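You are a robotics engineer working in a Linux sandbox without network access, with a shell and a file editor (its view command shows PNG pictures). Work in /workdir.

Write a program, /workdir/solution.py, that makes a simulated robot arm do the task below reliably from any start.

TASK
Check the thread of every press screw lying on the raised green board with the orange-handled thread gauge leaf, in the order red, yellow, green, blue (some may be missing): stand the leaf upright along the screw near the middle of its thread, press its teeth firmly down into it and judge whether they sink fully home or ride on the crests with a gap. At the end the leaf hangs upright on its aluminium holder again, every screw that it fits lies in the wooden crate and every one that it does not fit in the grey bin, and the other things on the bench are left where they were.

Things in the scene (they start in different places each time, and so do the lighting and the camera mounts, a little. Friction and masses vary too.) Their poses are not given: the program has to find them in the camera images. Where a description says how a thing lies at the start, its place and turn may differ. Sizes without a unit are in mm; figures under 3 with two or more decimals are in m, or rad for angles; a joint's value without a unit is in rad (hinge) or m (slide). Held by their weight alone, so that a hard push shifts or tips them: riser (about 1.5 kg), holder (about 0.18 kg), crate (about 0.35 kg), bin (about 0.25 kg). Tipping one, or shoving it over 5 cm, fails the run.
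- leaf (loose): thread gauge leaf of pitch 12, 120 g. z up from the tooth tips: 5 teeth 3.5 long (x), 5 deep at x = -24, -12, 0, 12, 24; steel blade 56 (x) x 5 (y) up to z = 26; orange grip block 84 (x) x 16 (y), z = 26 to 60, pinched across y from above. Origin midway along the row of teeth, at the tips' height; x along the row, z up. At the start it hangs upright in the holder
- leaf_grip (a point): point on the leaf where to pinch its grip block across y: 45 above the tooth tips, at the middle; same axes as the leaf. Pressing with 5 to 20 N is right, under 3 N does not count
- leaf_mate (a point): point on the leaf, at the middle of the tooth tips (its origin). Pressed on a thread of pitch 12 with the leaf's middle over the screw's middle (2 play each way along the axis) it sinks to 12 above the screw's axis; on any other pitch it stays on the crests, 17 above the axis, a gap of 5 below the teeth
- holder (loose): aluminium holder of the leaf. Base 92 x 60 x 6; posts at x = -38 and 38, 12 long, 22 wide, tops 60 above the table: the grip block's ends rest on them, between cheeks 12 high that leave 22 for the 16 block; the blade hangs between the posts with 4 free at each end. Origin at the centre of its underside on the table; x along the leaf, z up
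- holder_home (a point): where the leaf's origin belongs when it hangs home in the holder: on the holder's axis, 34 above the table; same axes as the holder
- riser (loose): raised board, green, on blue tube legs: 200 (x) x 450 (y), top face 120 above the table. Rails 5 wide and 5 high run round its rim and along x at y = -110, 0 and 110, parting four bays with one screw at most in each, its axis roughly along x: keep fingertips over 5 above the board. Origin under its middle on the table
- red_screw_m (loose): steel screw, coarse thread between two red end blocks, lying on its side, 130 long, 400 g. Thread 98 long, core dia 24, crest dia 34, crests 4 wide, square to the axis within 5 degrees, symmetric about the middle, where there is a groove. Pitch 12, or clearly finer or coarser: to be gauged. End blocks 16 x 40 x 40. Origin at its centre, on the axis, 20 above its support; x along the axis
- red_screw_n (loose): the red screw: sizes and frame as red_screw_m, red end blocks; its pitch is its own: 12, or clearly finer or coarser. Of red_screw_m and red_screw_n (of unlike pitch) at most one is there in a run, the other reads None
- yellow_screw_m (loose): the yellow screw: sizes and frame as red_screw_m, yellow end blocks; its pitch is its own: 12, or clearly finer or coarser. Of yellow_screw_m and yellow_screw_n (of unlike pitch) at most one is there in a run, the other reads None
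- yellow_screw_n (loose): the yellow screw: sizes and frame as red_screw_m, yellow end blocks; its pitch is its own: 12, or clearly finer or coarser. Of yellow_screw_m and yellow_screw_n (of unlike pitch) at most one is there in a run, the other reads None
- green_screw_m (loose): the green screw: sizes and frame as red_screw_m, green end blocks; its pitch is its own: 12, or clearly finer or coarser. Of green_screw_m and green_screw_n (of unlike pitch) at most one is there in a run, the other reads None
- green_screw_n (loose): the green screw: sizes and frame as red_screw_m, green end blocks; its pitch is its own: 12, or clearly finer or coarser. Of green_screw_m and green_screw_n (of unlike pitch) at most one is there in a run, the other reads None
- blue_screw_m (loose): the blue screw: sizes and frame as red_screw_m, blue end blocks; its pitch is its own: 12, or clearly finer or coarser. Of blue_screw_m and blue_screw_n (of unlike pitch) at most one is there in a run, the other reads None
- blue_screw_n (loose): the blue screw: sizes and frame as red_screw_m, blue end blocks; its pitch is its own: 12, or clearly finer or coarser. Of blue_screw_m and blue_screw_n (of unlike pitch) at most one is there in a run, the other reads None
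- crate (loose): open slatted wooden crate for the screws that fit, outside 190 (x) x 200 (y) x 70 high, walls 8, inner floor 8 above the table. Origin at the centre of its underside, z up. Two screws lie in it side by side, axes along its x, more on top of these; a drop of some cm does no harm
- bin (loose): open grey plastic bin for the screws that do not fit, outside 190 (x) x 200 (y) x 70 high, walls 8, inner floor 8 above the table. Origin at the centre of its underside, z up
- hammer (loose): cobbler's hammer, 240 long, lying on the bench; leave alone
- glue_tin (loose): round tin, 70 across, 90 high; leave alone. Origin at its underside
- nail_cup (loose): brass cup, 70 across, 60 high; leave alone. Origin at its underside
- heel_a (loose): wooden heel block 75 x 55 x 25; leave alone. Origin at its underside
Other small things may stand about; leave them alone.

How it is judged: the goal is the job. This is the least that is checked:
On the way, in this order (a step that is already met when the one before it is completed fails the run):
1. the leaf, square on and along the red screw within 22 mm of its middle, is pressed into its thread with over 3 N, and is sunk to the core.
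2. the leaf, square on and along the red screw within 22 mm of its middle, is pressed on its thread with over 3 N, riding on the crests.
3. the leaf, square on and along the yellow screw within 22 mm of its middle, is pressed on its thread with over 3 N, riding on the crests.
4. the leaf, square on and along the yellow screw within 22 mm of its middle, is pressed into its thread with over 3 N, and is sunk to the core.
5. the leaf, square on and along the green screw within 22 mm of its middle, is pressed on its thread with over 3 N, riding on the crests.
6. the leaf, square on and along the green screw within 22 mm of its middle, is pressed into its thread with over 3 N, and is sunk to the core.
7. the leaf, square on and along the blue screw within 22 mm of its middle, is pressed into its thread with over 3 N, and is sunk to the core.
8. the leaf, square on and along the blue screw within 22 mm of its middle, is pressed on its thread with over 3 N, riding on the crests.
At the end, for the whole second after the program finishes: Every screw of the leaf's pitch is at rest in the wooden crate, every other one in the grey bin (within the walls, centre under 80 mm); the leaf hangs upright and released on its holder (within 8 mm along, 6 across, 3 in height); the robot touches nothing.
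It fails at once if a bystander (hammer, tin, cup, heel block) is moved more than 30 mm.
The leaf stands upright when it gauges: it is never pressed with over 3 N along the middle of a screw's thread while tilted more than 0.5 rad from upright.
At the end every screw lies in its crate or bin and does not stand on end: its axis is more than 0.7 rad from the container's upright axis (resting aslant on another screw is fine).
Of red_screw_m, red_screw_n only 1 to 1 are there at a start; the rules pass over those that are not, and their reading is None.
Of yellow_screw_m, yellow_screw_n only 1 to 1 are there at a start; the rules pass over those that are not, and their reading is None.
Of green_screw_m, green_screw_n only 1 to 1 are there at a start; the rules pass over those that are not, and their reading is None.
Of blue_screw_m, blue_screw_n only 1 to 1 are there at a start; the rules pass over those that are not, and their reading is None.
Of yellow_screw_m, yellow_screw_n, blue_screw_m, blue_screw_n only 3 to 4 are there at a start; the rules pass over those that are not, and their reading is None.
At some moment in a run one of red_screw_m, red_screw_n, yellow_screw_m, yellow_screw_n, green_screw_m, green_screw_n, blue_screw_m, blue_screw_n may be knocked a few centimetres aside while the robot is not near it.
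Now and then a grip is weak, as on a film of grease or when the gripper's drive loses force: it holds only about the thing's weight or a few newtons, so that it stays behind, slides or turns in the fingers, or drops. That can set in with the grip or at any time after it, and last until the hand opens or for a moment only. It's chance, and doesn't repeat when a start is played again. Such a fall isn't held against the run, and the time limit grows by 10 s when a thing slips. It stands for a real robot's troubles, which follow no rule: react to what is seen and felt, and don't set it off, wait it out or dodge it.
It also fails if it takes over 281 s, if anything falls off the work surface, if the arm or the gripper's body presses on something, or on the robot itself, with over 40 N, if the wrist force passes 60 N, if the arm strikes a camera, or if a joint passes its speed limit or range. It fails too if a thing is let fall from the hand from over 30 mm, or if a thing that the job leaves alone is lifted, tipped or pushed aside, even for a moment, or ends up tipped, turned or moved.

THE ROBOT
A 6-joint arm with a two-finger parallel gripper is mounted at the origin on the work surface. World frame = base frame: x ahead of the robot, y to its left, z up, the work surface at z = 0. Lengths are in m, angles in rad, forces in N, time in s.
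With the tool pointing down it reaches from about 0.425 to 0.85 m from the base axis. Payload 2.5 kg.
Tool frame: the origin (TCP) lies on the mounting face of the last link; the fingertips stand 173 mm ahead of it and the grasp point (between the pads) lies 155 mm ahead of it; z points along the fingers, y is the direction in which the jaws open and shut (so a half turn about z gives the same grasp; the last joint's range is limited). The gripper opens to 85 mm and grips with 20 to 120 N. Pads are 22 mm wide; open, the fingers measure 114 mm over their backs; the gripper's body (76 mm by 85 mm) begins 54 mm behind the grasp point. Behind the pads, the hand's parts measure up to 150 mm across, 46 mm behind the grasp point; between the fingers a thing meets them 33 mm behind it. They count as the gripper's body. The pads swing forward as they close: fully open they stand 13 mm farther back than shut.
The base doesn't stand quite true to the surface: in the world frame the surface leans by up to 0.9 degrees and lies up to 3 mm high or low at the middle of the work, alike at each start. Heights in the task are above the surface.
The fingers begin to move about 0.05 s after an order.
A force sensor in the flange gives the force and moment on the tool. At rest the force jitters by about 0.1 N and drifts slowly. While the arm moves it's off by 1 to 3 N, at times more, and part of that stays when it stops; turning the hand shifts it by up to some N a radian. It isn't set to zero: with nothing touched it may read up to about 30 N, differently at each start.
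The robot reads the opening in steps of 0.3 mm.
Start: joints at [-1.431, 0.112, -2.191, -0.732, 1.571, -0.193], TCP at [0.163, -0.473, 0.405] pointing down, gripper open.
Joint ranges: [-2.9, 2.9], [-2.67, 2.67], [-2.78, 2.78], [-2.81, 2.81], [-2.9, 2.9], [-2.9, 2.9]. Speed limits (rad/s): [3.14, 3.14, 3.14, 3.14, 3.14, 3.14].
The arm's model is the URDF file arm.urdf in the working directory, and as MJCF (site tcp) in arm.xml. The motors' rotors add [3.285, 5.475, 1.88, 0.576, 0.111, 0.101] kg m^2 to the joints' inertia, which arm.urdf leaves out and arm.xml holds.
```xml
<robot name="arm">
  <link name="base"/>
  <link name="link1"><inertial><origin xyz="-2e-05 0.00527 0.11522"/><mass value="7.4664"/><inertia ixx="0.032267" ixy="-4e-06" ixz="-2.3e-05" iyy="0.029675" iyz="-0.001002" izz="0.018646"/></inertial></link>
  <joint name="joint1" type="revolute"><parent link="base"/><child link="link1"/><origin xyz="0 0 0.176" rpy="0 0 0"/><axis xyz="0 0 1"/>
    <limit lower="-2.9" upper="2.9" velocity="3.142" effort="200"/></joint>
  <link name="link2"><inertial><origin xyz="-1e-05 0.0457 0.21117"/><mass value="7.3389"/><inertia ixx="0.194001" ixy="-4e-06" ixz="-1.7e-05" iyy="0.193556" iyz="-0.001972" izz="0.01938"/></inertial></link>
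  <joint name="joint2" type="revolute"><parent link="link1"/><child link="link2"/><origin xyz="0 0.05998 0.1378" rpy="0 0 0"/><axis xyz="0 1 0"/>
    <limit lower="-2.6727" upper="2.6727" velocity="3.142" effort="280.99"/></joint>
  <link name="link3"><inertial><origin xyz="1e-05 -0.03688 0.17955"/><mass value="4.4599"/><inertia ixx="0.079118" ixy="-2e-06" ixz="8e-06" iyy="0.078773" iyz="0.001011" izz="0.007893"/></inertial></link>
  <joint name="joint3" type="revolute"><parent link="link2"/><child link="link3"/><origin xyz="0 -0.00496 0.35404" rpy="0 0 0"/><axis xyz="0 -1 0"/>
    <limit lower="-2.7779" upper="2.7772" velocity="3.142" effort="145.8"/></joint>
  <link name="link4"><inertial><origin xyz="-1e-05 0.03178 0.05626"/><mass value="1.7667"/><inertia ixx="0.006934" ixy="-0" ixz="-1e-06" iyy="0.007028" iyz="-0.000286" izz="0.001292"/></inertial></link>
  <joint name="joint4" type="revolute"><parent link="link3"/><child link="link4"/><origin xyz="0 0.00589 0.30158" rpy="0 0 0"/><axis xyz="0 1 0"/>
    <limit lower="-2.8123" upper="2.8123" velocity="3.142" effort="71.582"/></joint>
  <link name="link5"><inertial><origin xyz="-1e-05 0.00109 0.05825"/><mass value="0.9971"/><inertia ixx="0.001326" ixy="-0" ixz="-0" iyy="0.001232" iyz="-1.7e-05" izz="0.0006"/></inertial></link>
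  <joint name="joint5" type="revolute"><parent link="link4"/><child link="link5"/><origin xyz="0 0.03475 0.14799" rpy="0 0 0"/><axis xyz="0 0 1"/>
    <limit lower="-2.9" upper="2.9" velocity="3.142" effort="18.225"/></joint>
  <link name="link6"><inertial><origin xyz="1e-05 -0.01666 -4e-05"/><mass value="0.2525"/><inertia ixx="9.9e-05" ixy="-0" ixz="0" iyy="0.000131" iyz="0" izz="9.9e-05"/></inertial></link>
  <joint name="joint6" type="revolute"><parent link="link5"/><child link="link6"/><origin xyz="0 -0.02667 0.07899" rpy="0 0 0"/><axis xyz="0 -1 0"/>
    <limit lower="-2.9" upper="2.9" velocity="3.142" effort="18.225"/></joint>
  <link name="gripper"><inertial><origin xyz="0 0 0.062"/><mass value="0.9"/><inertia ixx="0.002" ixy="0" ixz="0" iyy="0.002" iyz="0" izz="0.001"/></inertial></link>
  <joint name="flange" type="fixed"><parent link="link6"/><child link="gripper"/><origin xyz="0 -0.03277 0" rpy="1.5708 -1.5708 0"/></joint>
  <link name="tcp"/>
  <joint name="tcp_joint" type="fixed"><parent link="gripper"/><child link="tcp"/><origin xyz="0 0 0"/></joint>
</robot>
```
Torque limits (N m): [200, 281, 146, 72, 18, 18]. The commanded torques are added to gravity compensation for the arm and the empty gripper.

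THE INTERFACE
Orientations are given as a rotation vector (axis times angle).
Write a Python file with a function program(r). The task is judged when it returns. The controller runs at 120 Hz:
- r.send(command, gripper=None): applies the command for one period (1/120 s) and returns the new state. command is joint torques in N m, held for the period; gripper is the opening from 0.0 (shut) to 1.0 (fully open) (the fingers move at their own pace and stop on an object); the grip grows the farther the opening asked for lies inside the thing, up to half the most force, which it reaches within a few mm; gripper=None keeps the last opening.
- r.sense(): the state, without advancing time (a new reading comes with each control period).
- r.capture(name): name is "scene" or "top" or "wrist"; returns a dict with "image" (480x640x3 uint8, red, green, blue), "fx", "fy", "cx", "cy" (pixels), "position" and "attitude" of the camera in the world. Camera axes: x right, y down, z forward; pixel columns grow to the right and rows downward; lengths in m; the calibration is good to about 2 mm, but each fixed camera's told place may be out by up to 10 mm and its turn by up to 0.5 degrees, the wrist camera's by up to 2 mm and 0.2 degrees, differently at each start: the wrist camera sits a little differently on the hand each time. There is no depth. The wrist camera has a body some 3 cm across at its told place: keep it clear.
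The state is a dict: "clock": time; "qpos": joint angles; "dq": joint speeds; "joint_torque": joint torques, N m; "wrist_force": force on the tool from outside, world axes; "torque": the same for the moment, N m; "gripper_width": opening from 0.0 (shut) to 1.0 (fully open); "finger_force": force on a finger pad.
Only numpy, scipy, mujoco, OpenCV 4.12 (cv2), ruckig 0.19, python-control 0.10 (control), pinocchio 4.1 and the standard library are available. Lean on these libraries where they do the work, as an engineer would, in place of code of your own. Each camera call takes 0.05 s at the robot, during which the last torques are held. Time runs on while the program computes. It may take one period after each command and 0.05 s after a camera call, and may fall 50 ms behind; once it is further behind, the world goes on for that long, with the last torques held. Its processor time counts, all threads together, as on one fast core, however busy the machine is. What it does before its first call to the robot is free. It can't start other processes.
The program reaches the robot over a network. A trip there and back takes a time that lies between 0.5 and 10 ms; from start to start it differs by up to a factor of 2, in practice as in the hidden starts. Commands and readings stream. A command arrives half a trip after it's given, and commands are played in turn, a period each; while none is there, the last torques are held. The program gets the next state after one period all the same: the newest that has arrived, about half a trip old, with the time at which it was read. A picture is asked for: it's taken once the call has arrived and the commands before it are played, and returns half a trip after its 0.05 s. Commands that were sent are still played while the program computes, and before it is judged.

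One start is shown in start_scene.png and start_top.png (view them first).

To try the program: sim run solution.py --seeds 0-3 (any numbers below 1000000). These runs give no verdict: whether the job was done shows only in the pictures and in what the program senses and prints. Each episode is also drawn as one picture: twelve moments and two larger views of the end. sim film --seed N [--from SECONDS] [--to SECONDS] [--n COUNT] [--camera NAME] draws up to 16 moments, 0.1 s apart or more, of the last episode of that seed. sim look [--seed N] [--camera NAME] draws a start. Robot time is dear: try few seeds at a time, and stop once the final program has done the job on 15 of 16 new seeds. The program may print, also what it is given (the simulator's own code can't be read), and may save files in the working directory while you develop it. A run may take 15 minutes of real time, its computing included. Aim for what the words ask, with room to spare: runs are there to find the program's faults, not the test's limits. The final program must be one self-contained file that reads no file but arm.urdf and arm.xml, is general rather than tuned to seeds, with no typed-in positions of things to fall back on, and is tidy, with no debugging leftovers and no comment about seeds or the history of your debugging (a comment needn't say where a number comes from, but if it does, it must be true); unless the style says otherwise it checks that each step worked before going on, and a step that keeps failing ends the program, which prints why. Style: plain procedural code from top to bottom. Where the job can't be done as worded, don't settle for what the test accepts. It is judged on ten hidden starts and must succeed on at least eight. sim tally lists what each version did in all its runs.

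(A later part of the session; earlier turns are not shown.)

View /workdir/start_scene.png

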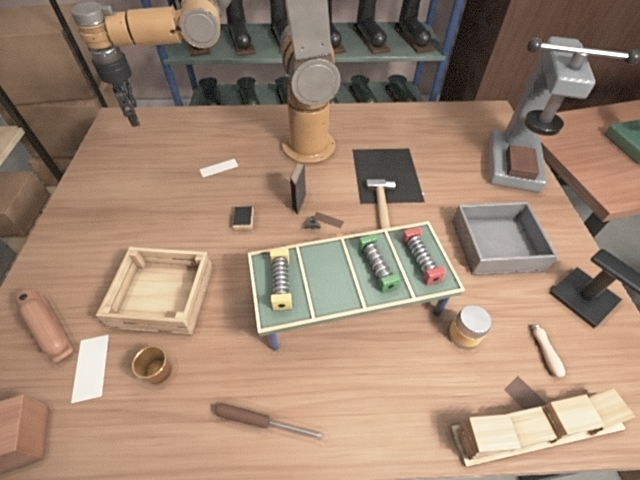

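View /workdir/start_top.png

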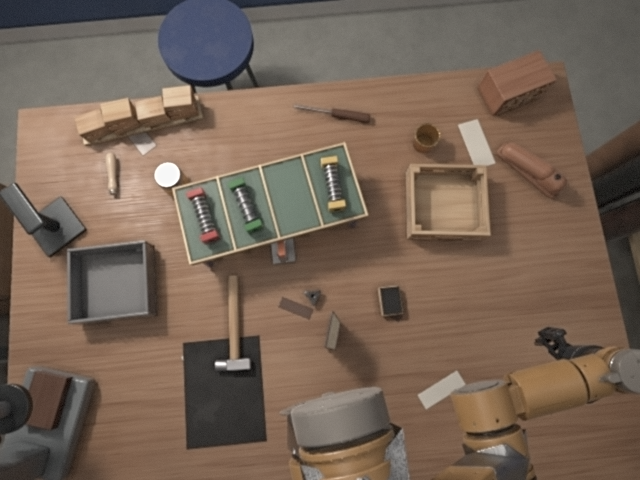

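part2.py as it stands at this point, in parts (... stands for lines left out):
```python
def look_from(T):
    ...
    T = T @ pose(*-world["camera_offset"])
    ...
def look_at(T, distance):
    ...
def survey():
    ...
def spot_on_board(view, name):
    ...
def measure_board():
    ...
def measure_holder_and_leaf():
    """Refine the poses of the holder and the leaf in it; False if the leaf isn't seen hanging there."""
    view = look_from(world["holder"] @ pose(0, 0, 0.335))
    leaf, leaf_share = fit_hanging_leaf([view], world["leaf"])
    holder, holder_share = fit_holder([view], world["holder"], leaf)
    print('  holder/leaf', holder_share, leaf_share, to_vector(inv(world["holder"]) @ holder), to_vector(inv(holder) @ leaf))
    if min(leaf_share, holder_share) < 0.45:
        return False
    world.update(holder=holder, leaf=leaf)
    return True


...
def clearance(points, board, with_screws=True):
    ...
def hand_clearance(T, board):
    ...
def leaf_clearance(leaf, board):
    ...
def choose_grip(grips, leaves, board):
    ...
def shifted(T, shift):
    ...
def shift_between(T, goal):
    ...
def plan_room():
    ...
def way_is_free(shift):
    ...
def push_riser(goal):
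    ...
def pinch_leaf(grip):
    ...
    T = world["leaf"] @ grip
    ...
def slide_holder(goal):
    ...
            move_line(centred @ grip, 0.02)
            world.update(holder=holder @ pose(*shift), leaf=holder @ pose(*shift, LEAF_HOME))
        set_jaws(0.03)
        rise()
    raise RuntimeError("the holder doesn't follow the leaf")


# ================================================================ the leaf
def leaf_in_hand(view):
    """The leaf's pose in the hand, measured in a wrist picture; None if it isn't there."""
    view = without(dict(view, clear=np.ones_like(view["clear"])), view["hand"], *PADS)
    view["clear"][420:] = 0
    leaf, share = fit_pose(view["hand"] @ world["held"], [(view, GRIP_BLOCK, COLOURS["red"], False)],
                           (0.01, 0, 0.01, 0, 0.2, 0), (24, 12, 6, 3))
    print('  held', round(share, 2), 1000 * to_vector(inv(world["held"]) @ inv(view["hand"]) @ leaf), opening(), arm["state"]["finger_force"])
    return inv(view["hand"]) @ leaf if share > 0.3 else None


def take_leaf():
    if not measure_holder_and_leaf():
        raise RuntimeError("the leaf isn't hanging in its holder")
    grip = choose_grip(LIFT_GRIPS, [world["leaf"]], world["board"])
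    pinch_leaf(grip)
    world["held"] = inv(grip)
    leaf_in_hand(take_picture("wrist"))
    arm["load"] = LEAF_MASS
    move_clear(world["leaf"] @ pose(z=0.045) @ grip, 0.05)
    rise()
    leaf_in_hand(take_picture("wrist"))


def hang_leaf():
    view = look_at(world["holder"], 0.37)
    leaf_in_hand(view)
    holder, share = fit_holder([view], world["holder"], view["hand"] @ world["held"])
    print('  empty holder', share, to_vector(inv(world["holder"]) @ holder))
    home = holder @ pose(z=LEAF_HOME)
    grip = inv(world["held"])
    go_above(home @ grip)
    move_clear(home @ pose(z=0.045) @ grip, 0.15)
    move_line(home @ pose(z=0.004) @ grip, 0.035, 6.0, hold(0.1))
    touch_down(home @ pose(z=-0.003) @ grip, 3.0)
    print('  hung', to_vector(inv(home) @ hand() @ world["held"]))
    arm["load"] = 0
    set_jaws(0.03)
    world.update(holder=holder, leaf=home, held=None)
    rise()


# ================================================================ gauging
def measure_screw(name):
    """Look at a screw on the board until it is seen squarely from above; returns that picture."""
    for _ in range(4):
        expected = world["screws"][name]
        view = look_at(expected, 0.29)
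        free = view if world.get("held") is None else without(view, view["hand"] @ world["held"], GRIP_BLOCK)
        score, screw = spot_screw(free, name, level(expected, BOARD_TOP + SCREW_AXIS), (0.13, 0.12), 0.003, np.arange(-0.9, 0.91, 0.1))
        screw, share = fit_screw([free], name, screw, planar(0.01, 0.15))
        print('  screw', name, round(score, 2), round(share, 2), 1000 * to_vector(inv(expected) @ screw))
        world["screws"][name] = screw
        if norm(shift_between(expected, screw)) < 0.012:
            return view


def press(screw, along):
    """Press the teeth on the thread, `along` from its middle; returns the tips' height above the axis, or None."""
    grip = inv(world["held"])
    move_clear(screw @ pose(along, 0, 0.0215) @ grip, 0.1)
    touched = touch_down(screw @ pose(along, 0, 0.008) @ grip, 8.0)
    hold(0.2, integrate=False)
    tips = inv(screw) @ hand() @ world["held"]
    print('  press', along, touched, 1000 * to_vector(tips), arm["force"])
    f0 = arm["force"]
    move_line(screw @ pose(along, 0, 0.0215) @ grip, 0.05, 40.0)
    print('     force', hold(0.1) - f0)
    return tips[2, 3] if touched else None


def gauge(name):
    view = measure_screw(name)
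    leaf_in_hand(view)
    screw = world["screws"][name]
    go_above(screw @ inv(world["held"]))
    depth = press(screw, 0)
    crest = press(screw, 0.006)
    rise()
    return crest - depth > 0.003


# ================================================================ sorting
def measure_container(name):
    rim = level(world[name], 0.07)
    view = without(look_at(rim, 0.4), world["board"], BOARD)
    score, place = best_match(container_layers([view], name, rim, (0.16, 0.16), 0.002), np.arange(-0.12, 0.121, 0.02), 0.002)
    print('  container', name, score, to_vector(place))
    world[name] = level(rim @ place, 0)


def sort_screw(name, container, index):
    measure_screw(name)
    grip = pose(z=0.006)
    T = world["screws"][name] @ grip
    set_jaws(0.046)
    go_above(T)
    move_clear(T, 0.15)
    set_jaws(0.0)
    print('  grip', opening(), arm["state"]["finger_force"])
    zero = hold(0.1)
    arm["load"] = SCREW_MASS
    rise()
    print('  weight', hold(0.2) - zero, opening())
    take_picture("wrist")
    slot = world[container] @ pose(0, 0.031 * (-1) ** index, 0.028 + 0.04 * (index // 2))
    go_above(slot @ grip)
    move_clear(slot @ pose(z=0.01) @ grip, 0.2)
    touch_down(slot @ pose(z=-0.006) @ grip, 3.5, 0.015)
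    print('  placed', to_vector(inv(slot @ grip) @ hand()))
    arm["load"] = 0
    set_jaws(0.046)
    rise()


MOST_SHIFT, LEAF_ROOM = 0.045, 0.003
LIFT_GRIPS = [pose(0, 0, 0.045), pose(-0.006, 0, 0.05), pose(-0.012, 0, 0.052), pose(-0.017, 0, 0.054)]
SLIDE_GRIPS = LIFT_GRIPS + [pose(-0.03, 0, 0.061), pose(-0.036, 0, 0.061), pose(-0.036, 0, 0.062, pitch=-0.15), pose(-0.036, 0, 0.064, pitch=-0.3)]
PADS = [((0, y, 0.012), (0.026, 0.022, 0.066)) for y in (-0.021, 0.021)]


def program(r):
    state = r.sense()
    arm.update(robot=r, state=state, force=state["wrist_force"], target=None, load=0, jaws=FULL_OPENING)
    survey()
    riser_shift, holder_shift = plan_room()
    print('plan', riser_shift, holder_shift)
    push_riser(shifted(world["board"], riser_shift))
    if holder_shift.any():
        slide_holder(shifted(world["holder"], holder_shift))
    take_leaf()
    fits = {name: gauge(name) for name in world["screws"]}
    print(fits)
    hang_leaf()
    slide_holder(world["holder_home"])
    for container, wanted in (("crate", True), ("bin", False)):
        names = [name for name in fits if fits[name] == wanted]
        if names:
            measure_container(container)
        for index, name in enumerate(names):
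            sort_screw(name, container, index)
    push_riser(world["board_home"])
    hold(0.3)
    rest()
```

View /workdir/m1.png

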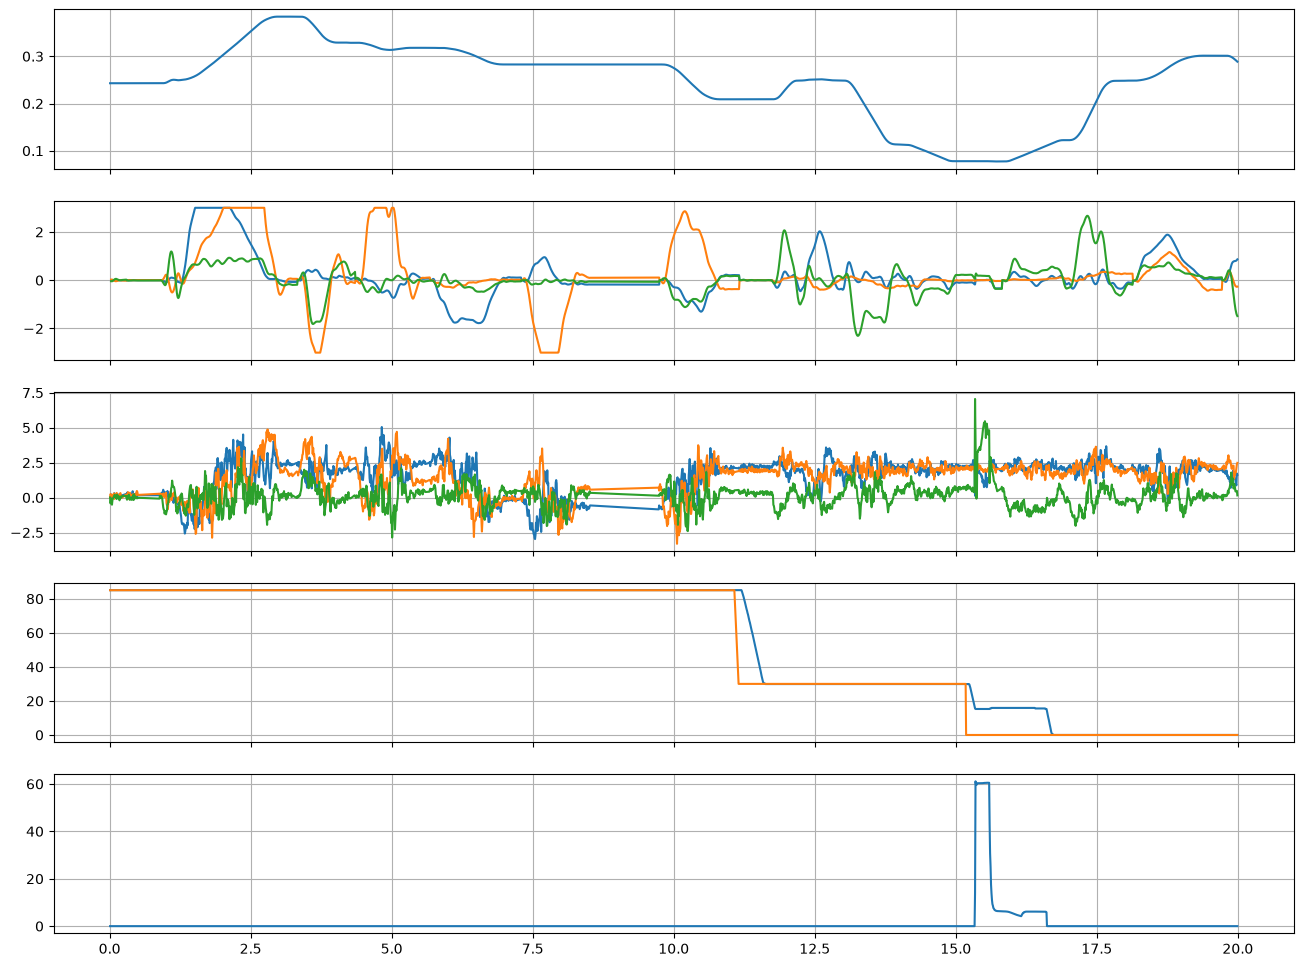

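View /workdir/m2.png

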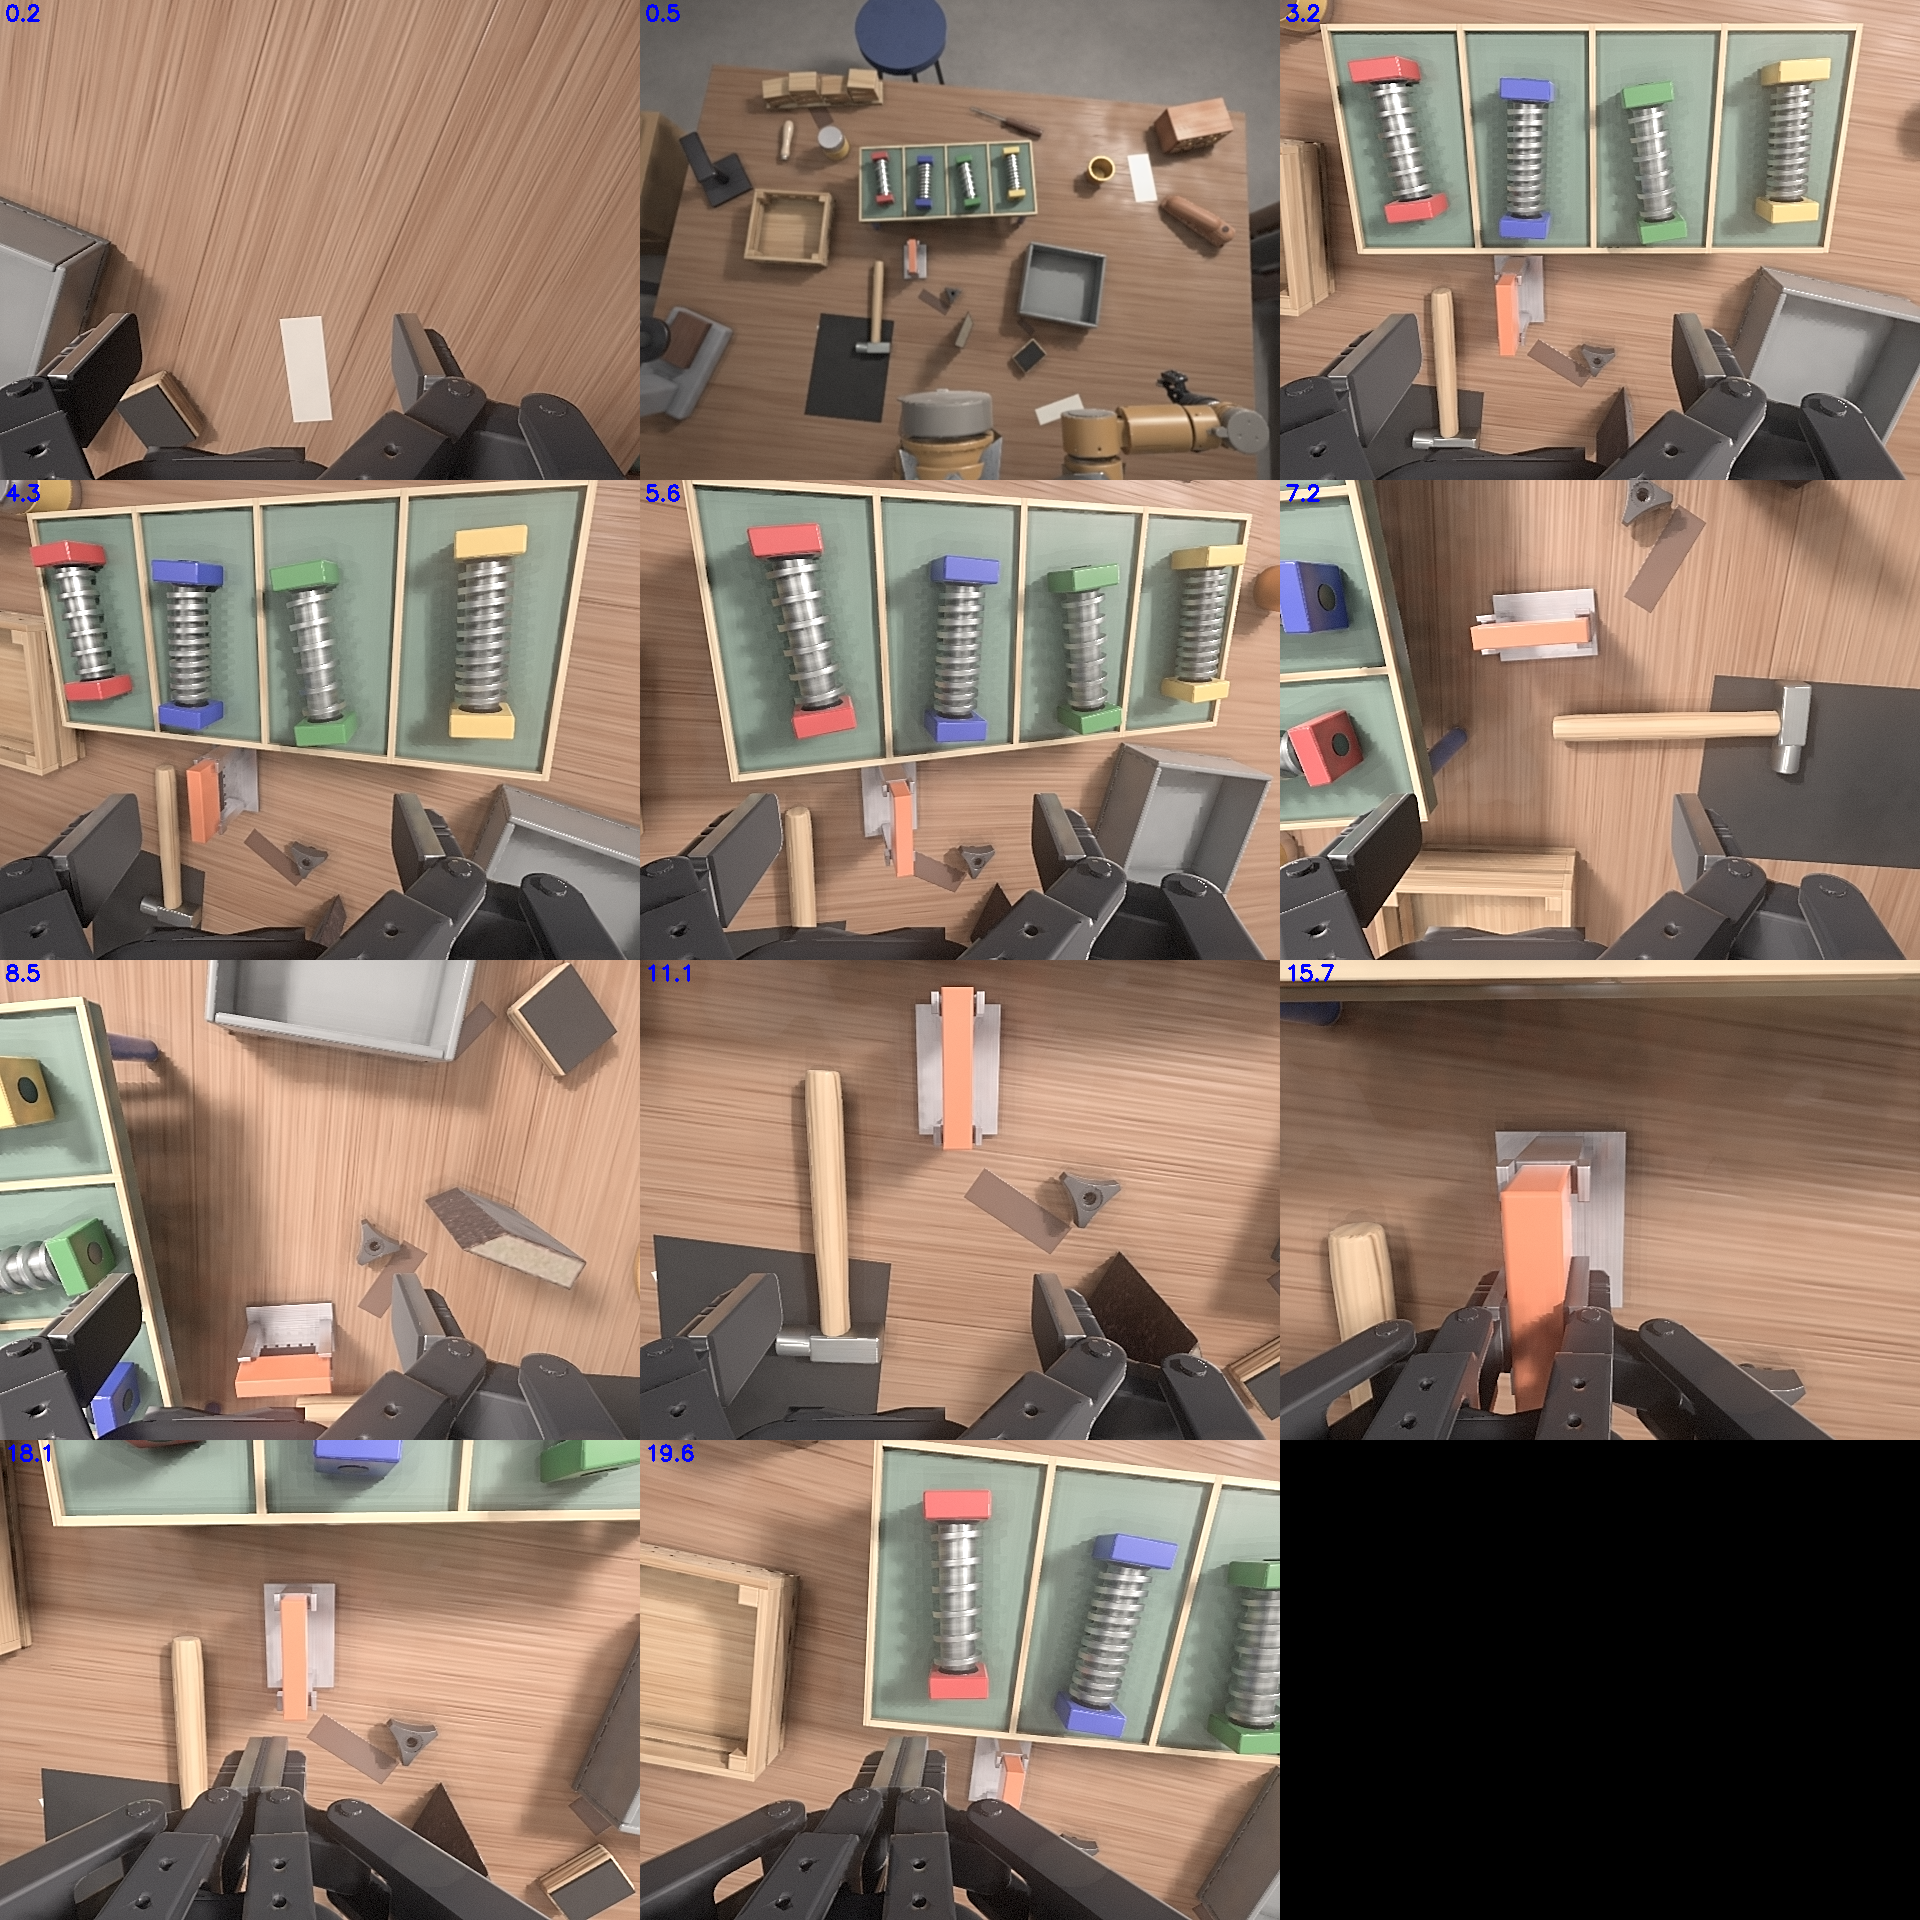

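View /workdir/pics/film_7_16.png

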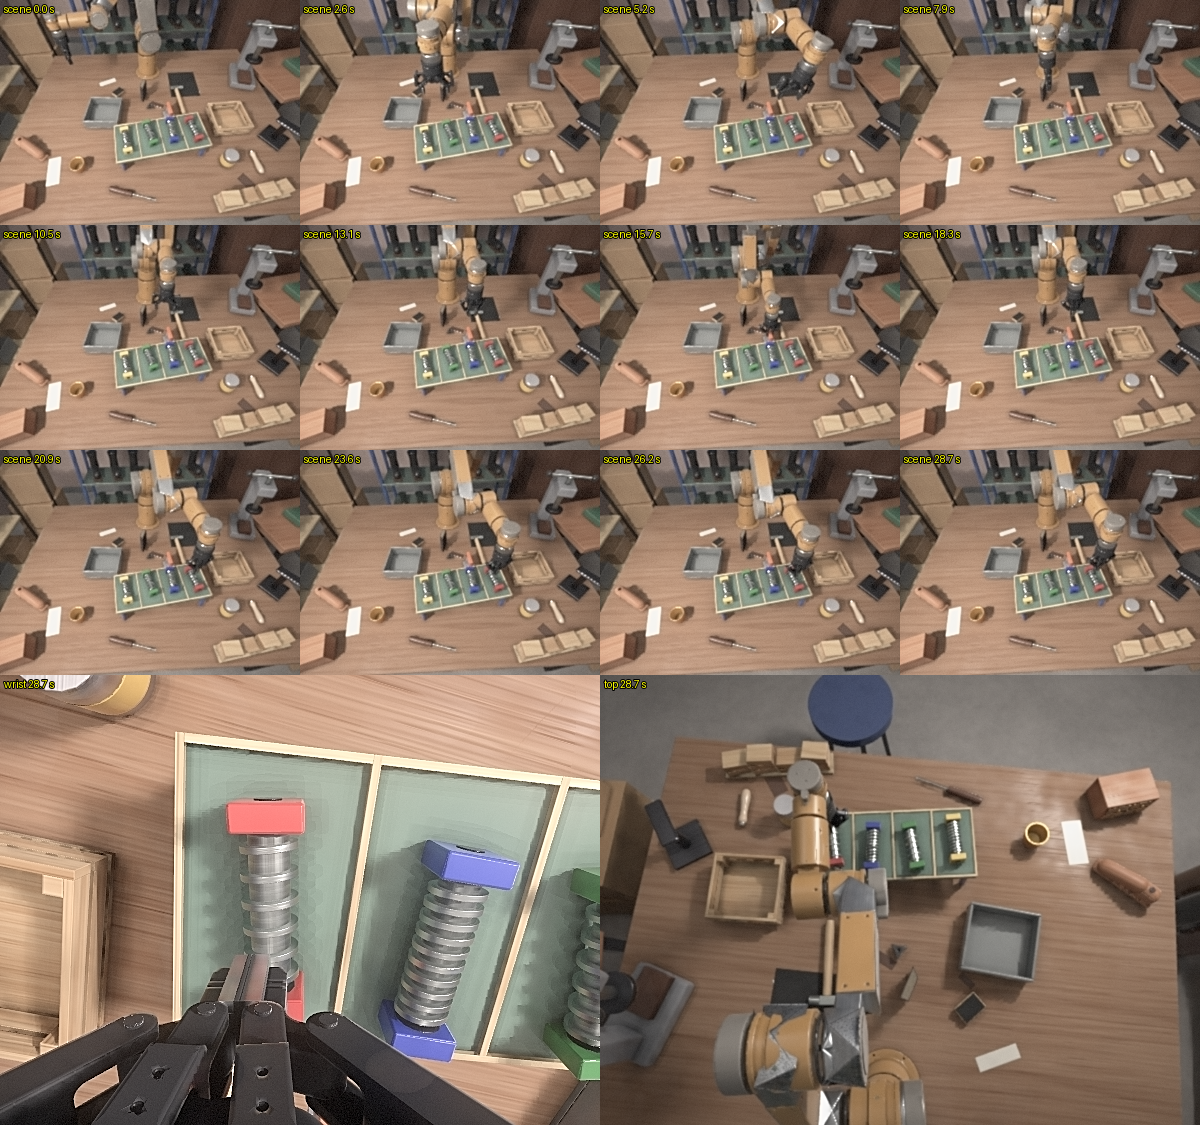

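```bash
cd /workdir; python3 - <<'E'
s=open('part2.py').read()
a=s.index('# ================================================================ the leaf'); 
s=s[:a]+'''# ================================================================ the leaf
def grip_is_firm():
    return arm["state"]["finger_force"] > 30


def fit_held_leaf(view, start):
    """The leaf's pose in the hand as it appears in a wrist picture, and the share of its edges found."""
    view = without(dict(view, clear=np.ones_like(view["clear"])), view["hand"], *SHUT_FINGERS)
    view["clear"][420:] = 0
    parts = [(view, GRIP_BLOCK, COLOURS["red"], False)]
    leaf, share = fit_pose(view["hand"] @ start, parts, (0.02, 0, 0.02, 0, 0.3, 0), (24, 12, 6, 3))
    return inv(view["hand"]) @ leaf, share


def leaf_slip(view):
    """Update the leaf's pose in the hand from a wrist picture; returns how far its teeth have moved (inf: gone)."""
    if opening() < 0.012:
        return np.inf
    before = world["held"]
    seen, share = fit_held_leaf(view, before)
    if share < 0.5 or teeth_shift(before, seen @ world["held_bias"]) > 0.003:
        starts = [pose(0, 0, z, pitch=pitch) @ world["held_home"] for z in (-0.018, -0.006, 0.008)
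                  for pitch in (-0.6, -0.3, 0, 0.3, 0.6)]
        seen, share = max([(seen, share)] + [fit_held_leaf(view, T) for T in starts], key=lambda found: found[1])
    seen = seen @ world["held_bias"]
    slip = teeth_shift(before, seen)
    print('  held', round(share, 2), 1000 * to_vector(inv(before) @ seen), round(1000 * slip, 1), opening(), arm["state"]["finger_force"])
    if slip < SLIP_NOISE:
        return 0.0
    world["held"] = seen
    return slip


def teeth_shift(a, b):
    ends = [(-0.024, 0, 0), (0.024, 0, 0)]
    return norm(apply(a, ends) - apply(b, ends), axis=1).max()


def lift_leaf(grip):
    """Pinch the upright leaf at world["leaf"] and lift it a little; False, with the hand open, if the grip fails."""
    leaf = world["leaf"]
    if pinch_leaf(grip):
        view = take_picture("wrist")
        held = inv(grip)
        world.update(held=held, held_home=held, held_bias=inv(fit_held_leaf(view, held)[0]) @ held)
        print('  bias', 1000 * to_vector(world["held_bias"]))
        if grip_is_firm():
            arm["load"] = LEAF_MASS
            move_clear(raised(leaf, 0.008) @ grip, 0.04)
            if leaf_slip(take_picture("wrist")) == 0 and grip_is_firm():
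                return True
            move_line(leaf @ inv(world["held"]) if opening() > 0.012 else hand(), 0.02, 5.0)
    print("the grip on the leaf is poor; taking hold again")
    let_go(0.03)
    rise()
    return False


def let_go(width):
    arm["load"] = 0
    world["held"] = None
    set_jaws(width)


def take_leaf():
    for _ in range(TRIES):
        if not measure_holder_and_leaf():
            raise RuntimeError("the leaf isn't hanging in its holder")
        grip = choose_grip(LIFT_GRIPS, [world["leaf"]], world["board"])
        if grip is None or leaf_clearance(world["leaf"], world["board"]) < 0:
            raise RuntimeError("the board is still in the leaf's way")
        if lift_leaf(grip):
            move_clear(raised(world["leaf"], 0.1) @ grip, 0.1)
            return
    raise RuntimeError("the fingers keep losing the leaf")


def reseat_leaf(screw):
    """Stand the leaf on a screw's thread, loosen the fingers round it, and pinch it squarely again."""
    print("the leaf is loose or askew in the fingers; seating it again")
    grip = inv(world["held"])
    go_above(screw @ grip)
    move_clear(screw @ pose(z=0.03) @ grip, 0.1)
    touch_down(screw @ pose(z=0.012) @ grip, 2.5)
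    tips = np.clip((inv(screw) @ hand() @ world["held"])[2, 3], 0.012, 0.017)
    arm["load"] = 0
    set_jaws(0.021)
    move_line(screw @ pose(z=tips) @ inv(world["held_home"]), 0.03)
    set_jaws(0.0)
    world["held"], arm["load"] = world["held_home"], LEAF_MASS
    leaf_slip(take_picture("wrist"))


def recover_leaf():
    raise RuntimeError("leaf dropped")


def hang_leaf():
    for _ in range(TRIES):
        view = look_at(world["holder"], 0.39)
        if leaf_slip(view) == np.inf:
            recover_leaf()
            continue
        holder, share = fit_holder([view], world["holder"], view["hand"] @ world["held"])
        print('  empty holder', share, to_vector(inv(world["holder"]) @ holder))
        holder = holder if share > 0.45 else world["holder"]
        home, grip = holder @ pose(z=LEAF_HOME), inv(world["held"])
        if hand_clearance(home @ grip, world["board"]) < 0.001 or joints_for(home @ grip) is None:
            name = next(iter(world["screws"]))
            measure_screw(name)
            reseat_leaf(world["screws"][name])
            continue
        go_above(home @ grip)
        move_clear(raised(home, 0.045) @ grip, 0.12)
        if leaf_slip(take_picture("wrist")) > 0:
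            continue
        if move_line(raised(home, 0.003) @ grip, 0.03, 5.0, hold(0.1)):
            touch_down(raised(home, -0.002) @ grip, 3.0)
        above_home = (inv(home) @ hand() @ world["held"])[2, 3]
        print('  hung', to_vector(inv(home) @ hand() @ world["held"]))
        if above_home > 0.004:
            continue
        let_go(0.03)
        world.update(holder=holder, leaf=home)
        if measure_holder_and_leaf():
            return
        recover_leaf()
    raise RuntimeError("the leaf doesn't go home in its holder")


# ================================================================ gauging
def look_for_screw(name, expected):
    """Wrist picture from above where a screw should be, without the leaf; its pose in it, or None."""
    view = look_at(level(expected, height_of(expected)), 0.29)
    free = view if world["held"] is None else without(view, view["hand"] @ world["held"], GRIP_BLOCK)
    score, screw = spot_screw(free, name, level(expected, height_of(expected)), (0.14, 0.14), 0.003, np.arange(-1.5, 1.6, 0.1))
    screw, share = fit_screw([free], name, facing_out(screw), planar(0.01, 0.15))
    print('  screw', name, round(score, 2), round(share, 2), 1000 * to_vector(inv(expected) @ screw))
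    return view, free, screw if score > 0.4 else None


def lies_flat_on_board(screw):
    corners = apply(inv(world["board"]) @ screw, np.vstack([box_points(block) for block in END_BLOCKS]))
    bays = np.digitize(corners[:, 1].reshape(2, -1), (-0.22, -0.1125, -0.1075, -0.0025, 0.0025, 0.1075, 0.1125, 0.22))
    return abs(corners[:, 0]).max() < 0.096 and np.all(bays % 2 == 1) and np.all(bays == bays[:, :1]) and height_of(screw) > 0.1


def measure_screw(name):
    """Measure a screw's pose from squarely above it, searching for it if need be; returns that picture."""
    for _ in range(TRIES):
        expected = world["screws"][name]
        view, free, screw = look_for_screw(name, expected)
        if screw is None:
            world["screws"][name] = search_for_screw(name)
            continue
        world["screws"][name] = screw
        if norm(shift_between(expected, screw)) > 0.012 or abs(np.sin(heading(inv(expected) @ screw))) > 0.2:
            continue
        if not lies_flat_on_board(screw):
            sides = [look_at(screw @ pose(0, y, 0, roll=-2 * y), 0.29) for y in (-0.04, 0.04)]
            sides = [v if world["held"] is None else without(v, v["hand"] @ world["held"], GRIP_BLOCK) for v in sides]
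            world["screws"][name], share = fit_screw([free] + sides, name, screw, (0.01, 0.01, 0.02, 0.15, 0.15, 0.1), (20, 12, 6, 3))
            print('  tilted', share, 1000 * to_vector(inv(screw) @ world["screws"][name]))
            view = sides[-1]
        return view
    raise RuntimeError(f"the {name} screw can't be located")


def search_for_screw(name):
    """Rough pose of a screw anywhere in reach, from the top camera with the arm swung aside."""
    travel(world["parked"])
    top = take_picture("top")
    top = dict(top, told=world["top_error"] @ top["told"])
    yaws = np.arange(-1.5, 1.6, 0.13)
    found = [spot_screw(top, name, world["board"] @ pose(z=BOARD_TOP + SCREW_AXIS), (0.17, 0.29), 0.004, yaws),
             spot_screw(without(top, world["board"], BOARD), name, *search_area(0.03), 0.004, yaws)]
    score, screw = max(found, key=lambda f: f[0])
    print('  search', name, [f[0] for f in found], to_vector(screw))
    if score < 0.3:
        raise RuntimeError(f"the {name} screw is nowhere to be seen")
    return facing_out(screw)


def press(screw, along):
    """Press the teeth on the thread, `along` from its middle; returns the tips' height above the axis, or nan."""
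    grip = inv(world["held"])
    clear_of_crests = screw @ pose(along, 0, 0.021) @ grip
    move_line(clear_of_crests, 0.04, 8.0)
    pressed = touch_down(screw @ pose(along, 0, 0.009) @ grip, PRESS_FORCE)
    f0 = hold(0.2, integrate=False)
    tips = inv(screw) @ hand() @ world["held"]
    move_line(clear_of_crests, 0.05, 40.0)
    print('  press', along, pressed, 1000 * to_vector(tips), f0 - hold(0.1))
    return tips[2, 3] if pressed else np.nan


def gauge(name):
    """Whether the leaf fits a screw's thread.

    Half a pitch off the middle the teeth ride on the crests of any thread, which gives the height to
    compare with: at the middle they either go 5 mm deeper or stay as high.
    """
    view = measure_screw(name)
    for _ in range(TRIES):
        screw = world["screws"][name]
        if leaf_slip(view) == np.inf:
            recover_leaf()
        elif not grip_is_firm() or teeth_shift(world["held"], world["held_home"]) > 0.007:
            reseat_leaf(screw)
        else:
            go_above(screw @ inv(world["held"]))
            move_clear(screw @ pose(z=0.03) @ inv(world["held"]), 0.15)
            middle = press(screw, 0)
            crest = press(screw, 0.006) if np.isfinite(middle) else np.nan
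            for along in (-0.0015, 0.0015):
                if abs(crest - middle) < 0.0035:
                    middle = np.minimum(middle, press(screw, along))
            view = measure_screw(name)
            undisturbed = leaf_slip(view) == 0 and teeth_shift(screw, world["screws"][name]) < 0.003
            sunk, rides = abs(crest - middle - 0.005) < 0.0015, abs(crest - middle) < 0.0015
            if undisturbed and (sunk or rides):
                print(f"{name}: the teeth go {1000 * (crest - middle):.1f} mm below the crests: it {'fits' if sunk else 'does not fit'}")
                return sunk
            print(f"{name}: no clear reading; gauging again")
            continue
        view = measure_screw(name)
    raise RuntimeError(f"the {name} screw gives no clear reading")


# ================================================================ sorting
def measure_container(name):
    rim = level(world[name], 0.07)
    view = without(look_at(rim, 0.4), world["board"], BOARD)
    layers = container_layers([view], name, rim, (0.16, 0.16), 0.002)
    score, place = best_match(layers, np.arange(-0.12, 0.121, 0.02), 0.002)
    print('  container', name, score, to_vector(place))
    if score > 0.5 and norm(place[:2, 3]) < 0.025:
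        world[name] = level(rim @ place, 0)


def choose_places(container):
    """Four places for screws, two side by side and two on top, which the hand reaches past the board."""
    def room(places):
        hands = [T @ SCREW_GRIP for T in places]
        if any(joints_for(T) is None for T in hands):
            return -np.inf
        ends = np.vstack([apply(T, box_points(block)) for T in places for block in END_BLOCKS])
        return min([0.01, clearance(ends, world["board"])] + [hand_clearance(T, world["board"]) - 0.008 for T in hands])

    layouts = [[world[container] @ pose(yaw=turn) @ pose(0, y + aside, z) for z in (0.028, 0.068) for y in (-0.03, 0.03)]
               for turn in (0, np.pi / 2, -np.pi / 2) for aside in (0, -0.005, 0.005)]
    print('  rooms', np.array([room(l) for l in layouts]))
    return max(layouts, key=room)


def lies_in(container, screw):
    local = inv(world[container]) @ screw
    ends = apply(local, [(-0.057, 0, 0), (0.057, 0, 0)])
    return np.all(abs(ends[:, :2]) < (0.087, 0.092)) and local[2, 3] < 0.077


def lift_screw(name):
    """Pinch a screw across the middle of its thread and lift it a little; False, with the hand open, if that fails."""
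    screw = world["screws"][name]
    T = level(screw, height_of(screw)) @ pose(pitch=-np.arcsin(screw[2, 0] - world["bench"][2, :2] @ (inv(world["bench"]) @ screw)[:2, 0])) @ SCREW_GRIP
    set_jaws(0.046)
    go_above(T)
    move_clear(raised(T, 0.04), 0.2)
    if move_line(T, 0.06, 8.0):
        set_jaws(0.0)
        print('  grip', opening(), arm["state"]["finger_force"])
        if opening() > 0.02 and grip_is_firm():
            arm["load"] = SCREW_MASS
            move_clear(raised(T, 0.012), 0.05)
            carried = screw_in_hand(name)
            if carried and grip_is_firm():
                return True
            move_line(T, 0.02, 6.0)
    print(f"the grip on the {name} screw is poor; taking hold again")
    let_go(0.046)
    rise()
    return False


def screw_in_hand(name):
    """Whether the screw's end block shows where it belongs in front of the fingers."""
    view = take_picture("wrist")
    top_face = apply(view["hand"] @ inv(SCREW_GRIP), box_points(((0.057, 0, 0.02), (0.012, 0.036, 0)), np.linspace(-0.5, 0.5, 7)))
    share = cv2.remap(np.float32(colour_mask(view, name)), np.float32(project(view, top_face))[None], None, cv2.INTER_NEAREST).mean()
    print('  in hand', share, opening(), arm["state"]["finger_force"])
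    return opening() > 0.02 and share > 0.7


def sort_screw(name, container, place):
    for _ in range(TRIES):
        measure_screw(name)
        if lies_in(container, world["screws"][name]):
            return
        if not lift_screw(name):
            continue
        T = place @ SCREW_GRIP
        go_above(T)
        if opening() > 0.02:
            square = screw_in_hand(name)
            move_clear(raised(T, 0.075), 0.2)
            if move_line(raised(T, 0.006), 0.07 if square else 0.025, 5.0, hold(0.1)):
                touch_down(raised(T, -0.004), 3.5, 0.015)
            print('  placed', to_vector(inv(T) @ hand()))
            world["screws"][name] = hand() @ inv(SCREW_GRIP)
        else:
            print(f"the {name} screw has dropped")
            world["screws"][name] = search_for_screw(name)
        let_go(0.046)
    raise RuntimeError(f"the {name} screw doesn't get into the {container}")


MOST_SHIFT, LEAF_ROOM, TRIES, SLIP_NOISE, PRESS_FORCE = 0.045, 0.003, 6, 0.002, 8.0
LIFT_GRIPS = [pose(0, 0, 0.045), pose(-0.006, 0, 0.05), pose(-0.012, 0, 0.052), pose(-0.017, 0, 0.054)]
SLIDE_GRIPS = LIFT_GRIPS + [pose(-0.03, 0, 0.061), pose(-0.036, 0, 0.061), pose(-0.036, 0, 0.062, pitch=-0.15), pose(-0.036, 0, 0.064, pitch=-0.3)]
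SCREW_GRIP = pose(z=0.006)
SHUT_FINGERS = [box for y in (-1, 1) for box in (((0, 0.018 * y, 0), (0.024, 0.02, 0.038)), ((0, 0.025 * y, 0.04), (0.04, 0.034, 0.05)))]


def program(r):
    state = r.sense()
    arm.update(robot=r, state=state, force=state["wrist_force"], target=None, load=0, jaws=FULL_OPENING)
    world.update(parked=hand(), held=None)
    survey()
    riser_shift, holder_shift = plan_room()
    print('plan', riser_shift, holder_shift)
    push_riser(shifted(world["board"], riser_shift))
    if holder_shift.any():
        slide_holder(shifted(world["holder"], holder_shift))
    take_leaf()
    fits = {name: gauge(name) for name in world["screws"]}
    hang_leaf()
    if holder_shift.any():
        slide_holder(world["holder_home"])
    for container, wanted in (("crate", True), ("bin", False)):
        names = [name for name in fits if fits[name] == wanted]
        if names:
            measure_container(container)
            for name, place in zip(names, choose_places(container)):
                sort_screw(name, container, place)
    push_riser(world["board_home"])
    hold(0.3)
    rest()
'''
s=s.replace('view = look_from(world["holder"] @ pose(0, 0, 0.335))','view = look_from(world["holder"] @ pose(0.012, 0, 0.345))')
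open('part2.py','w').write(s)
E
cat part1.py part2.py harness.py > dev.py; time sim run dev.py --seeds 16
```

```text
seed 16: ran (148.15 s, 1.6 s of it while the program computed)
  peaks (forces smoothed over 0.04 s; joint_speed as a share of its limit): {'wrist_N': 8.12, 'joint_speed': 0.58}
  printed:
       8.7 screws on the board: red, yellow, green, blue
       8.7 holder 0.8533333333333334 [-0.1878  0.0964 -0.      0.      0.     -0.0103] [ 0.0006 -0.0015  0.002   0.001  -0.0003 -0.0002] [ 0.0001  0.      0.0042  0.0012  0.0128 -0.    ]
       8.7 plan [0. 0.] [0. 0.]
      11.2   holder/leaf 0.8762886597938144 0.7777777777777778 [-0.0001  0.0004 -0.      0.     -0.     -0.0001] [-0.0003 -0.      0.034  -0.      0.     -0.0014]
      15.5   pinch 0.01526516393442623 60.706504583358765
      15.7   bias [-0.8581  0.      0.2313 -0.     13.6501 -0.    ]
      16.5   held 0.7 [ 0.5233  0.     -0.0986 -0.     -8.2057 -0.    ] 0.6 0.01526516393442623 60.042210817337036
      19.9   screw red 1.05 0.85 [-0.7863  0.2598 -0.      0.      0.      8.0985]
      19.9   held 0.78 [ 0.1561 -0.      0.5985  0.      7.6096  0.    ] 0.8 0.01526516393442623 59.962027072906494
      23.6   press 0 True [ 1.4523 -0.0773 17.241   0.1022 -4.9613 -0.1369] [-1.3477  0.3342  9.1719]
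      25.8   press 0.006 True [ 7.4729  0.1015 17.1187  0.1051 -5.0279  0.8518] [-1.2558 -0.4116  9.8413]
      28.1   press -0.0015 True [-0.1138 -0.0209 17.3106  0.1477 -4.7023 -0.2519] [-0.7524 -0.2938  8.953 ]
      30.3   press 0.0015 True [ 2.9133 -0.3681 17.1557 -1.3347 -4.7881  0.1752] [-0.8316 -0.0204  9.6161]
      31.8   screw red 1.06 0.88 [-0.0402  0.0454 -0.     -0.      0.     -0.7171]
      31.8   held 0.72 [0.2107 0.     0.6006 0.     5.9072 0.    ] 0.8 0.01526516393442623 59.81631696224213
      31.8 red: the teeth go -0.0 mm below the crests: it does not fit
      33.3   screw yellow 1.02 0.82 [  0.6693  -1.1898  -0.       0.       0.     -39.2015]
      33.3   held 0.66 [  0.6796   0.      -0.156    0.     -11.9363  -0.    ] 0.8 0.01526516393442623 59.81621861457825
      37.1   press 0 True [ 1.2054 -0.8594 16.921  -3.0644 -4.1097  0.1478] [-0.398  -0.2519  9.5182]
      39.4   press 0.006 True [ 7.2114 -0.9146 16.9278 -3.1467 -4.1386 -1.0416] [-0.7299 -0.4489  8.9392]
      41.7   press -0.0015 True [-0.3497 -0.8444 16.9387 -2.879  -4.0066  1.7153] [-0.4046 -0.0922  9.1928]
      43.9   press 0.0015 True [ 2.769  -0.8486 16.8669 -3.1386 -4.1959  0.1733] [-1.1578 -0.2377  9.417 ]
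      45.5   screw yellow 1.07 0.97 [-0.0055 -0.0335 -0.     -0.     -0.      0.7469]
      45.5   held 0.7 [ 0.5477 -0.      0.0063  0.     -7.276  -0.    ] 0.6 0.01526516393442623 59.99609112739563
      45.5 yellow: the teeth go 0.1 mm below the crests: it does not fit
      46.5   screw green 0.92 0.84 [  1.6938   0.8897  -0.       0.      -0.     -52.8435]
      46.5   held 0.69 [  1.2417  -0.      -1.0439  -0.     -32.4016   0.    ] 2.2 0.01526516393442623 59.91633117198944
      50.3   press 0 True [ 1.4757 -0.6988 16.2799 -2.1688 -4.9529  0.1441] [ 0.019  -0.2889  9.1184]
      52.8   press 0.006 True [ 7.1984 -0.8265 15.7238 -3.0559 -3.8685 -0.742 ] [0.2017 0.3452 8.1843]
      55.1   press -0.0015 True [-0.1698 -0.8942 16.3735 -3.1783 -4.3889 -0.1429] [-0.187  -0.8321  9.2328]
      57.4   press 0.0015 True [ 2.8649 -0.5816 15.8961 -1.7885 -4.5716 -0.0489] [0.2351 0.0372 8.0792]
      59.0   screw green 1.01 0.78 [-0.0965  0.0336 -0.     -0.     -0.     -0.8274]
      59.0   held 0.78 [-0.6695  0.      1.0341  0.     25.5775  0.    ] 1.8 0.01526516393442623 59.846983551979065
      59.0 green: the teeth go -0.2 mm below the crests: it does not fit
      60.2   screw blue 1.0 0.83 [-1.1032 -0.859  -0.     -0.      0.     34.5134]
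      60.2   held 0.64 [-0.7597  0.      1.129  -0.     27.3054 -0.    ] 1.9 0.01526516393442623 59.81704115867615
      64.0   press 0 True [ 1.5109 -0.3542 16.3694 -1.0239 -5.0363 -0.2776] [-0.5684 -0.3724  9.5563]
      66.3   press 0.006 True [ 7.5946 -0.2632 16.5397 -0.9985 -5.3118  0.5364] [-0.5218 -0.1225  9.1341]
      68.7   press -0.0015 True [ 0.04   -0.011  16.5009  0.1977 -5.108  -0.4444] [-0.4112 -0.6265  8.9245]
      71.0   press 0.0015 True [ 3.0487 -0.0197 16.1977  0.1247 -5.1147 -0.0791] [-0.0362 -0.2752  9.134 ]
      72.5   screw blue 1.04 0.92 [-0.0871 -0.0462 -0.     -0.     -0.      0.2036]
      72.5   held 0.7 [-0.637   0.      1.2503 -0.     25.7857 -0.    ] 2.0 0.01526516393442623 59.843995571136475
      72.5 blue: the teeth go 0.3 mm below the crests: it does not fit
      74.1   held 0.53 [-0.7347  0.      1.343  -0.     28.6821  0.    ] 2.2 0.01526516393442623 59.83551263809204
      74.1   empty holder 0.7875 [ 0.0002  0.      0.     -0.     -0.     -0.0031]
      76.4   held 0.72 [ 0.1021 -0.     -0.6458 -0.     -6.4808 -0.    ] 0.8 0.01526516393442623 59.83585774898529
      79.1   hung [ 0.0005 -0.      0.0005 -0.0002 -0.0021  0.0004]
      81.2   holder/leaf 0.8350515463917526 0.7094017094017094 [-0.     -0.      0.     -0.      0.      0.0018] [ 0.0012  0.0001  0.034   0.     -0.     -0.0041]
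      83.3   container bin 1.7860881 [ 0.    -0.002  0.     0.     0.    -0.02 ]
      83.3   rooms [0.01 0.01 0.01 0.01 0.01 0.01 0.01 0.01 0.01]
      85.1   screw red 1.07 0.81 [-0.0072 -0.1112 -0.     -0.     -0.     -2.2961]
      88.1   grip 0.030841861826697892 60.0296151638031
      88.8   in hand 1.0 0.030841861826697892 59.63080555200577
      91.5   in hand 1.0 0.030841861826697892 59.65742290019989
      95.3   placed [ 0.0004 -0.0005  0.0003 -0.0018 -0.0013  0.0003]
      97.5   screw red 1.1 0.86 [-0.2956  0.1403  0.0006  1.7955  1.3128  1.031 ]
      99.4   tilted 0.8791208791208791 [ 0.0734  0.0719 -0.9048  6.1306 -4.8245  0.1472]
     101.6   screw yellow 1.07 0.93 [ 0.0161  0.2315 -0.      0.     -0.     -2.7371]
     104.5   grip 0.03115339578454333 61.79182481020689
     105.2   in hand 1.0 0.03115339578454333 61.262258403003216
     107.6   in hand 1.0 0.03115339578454333 61.27561904489994
     111.3   placed [ 0.0003 -0.0004  0.0007 -0.0017 -0.0009  0.0002]
     113.5   screw yellow 1.1 0.9 [-0.5523  0.1552  0.0008  1.7313  0.9096 -0.7047]
     115.4   tilted 0.8681318681318682 [ 0.1708 -0.1825 -0.9402 -5.5907 -3.5595  1.796 ]
     117.5   screw green 1.07 0.88 [ 0.1011 -0.0031  0.     -0.     -0.     -1.0536]
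     120.4   grip 0.030841861826697892 60.065728425979614
     121.1   in hand 1.0 0.030841861826697892 59.662524461746216
     123.5   in hand 1.0 0.030841861826697892 59.671064615249634
     126.7   placed [ 0.0006 -0.0007  0.0005 -0.0025 -0.0018 -0.0002]
     128.9   screw green 1.08 0.84 [-0.277   0.167   0.0009  2.5411  1.844  -1.3603]
     130.8   tilted 0.8453038674033149 [-0.0419  0.0287 -1.1614  1.7591  2.7366  0.3882]
     132.8   screw blue 1.08 0.79 [ 0.0325  0.156  -0.      0.      0.     -0.7971]
     135.7   grip 0.03115339578454333 60.754336193203926
     136.4   in hand 1.0 0.03115339578454333 60.25171637535095
     138.8   in hand 1.0 0.03115339578454333 60.27737785130739
     142.4   placed [ 0.0006 -0.0006  0.0005 -0.0021 -0.0019 -0.0003]
     144.6   screw blue 1.1 0.79 [-0.3605  0.0767  0.0008  2.1169  1.9024 -0.732 ]
     146.5   tilted 0.9005524861878453 [-0.0162  0.0286 -0.8372  3.0286  2.6547  0.4897]
     146.8 tag 55879
seed 16 drawn, picture: /workdir/pics/film_8_16.png
1 run

real	3m21.328s
user	0m0.042s
sys	0m0.008s
```

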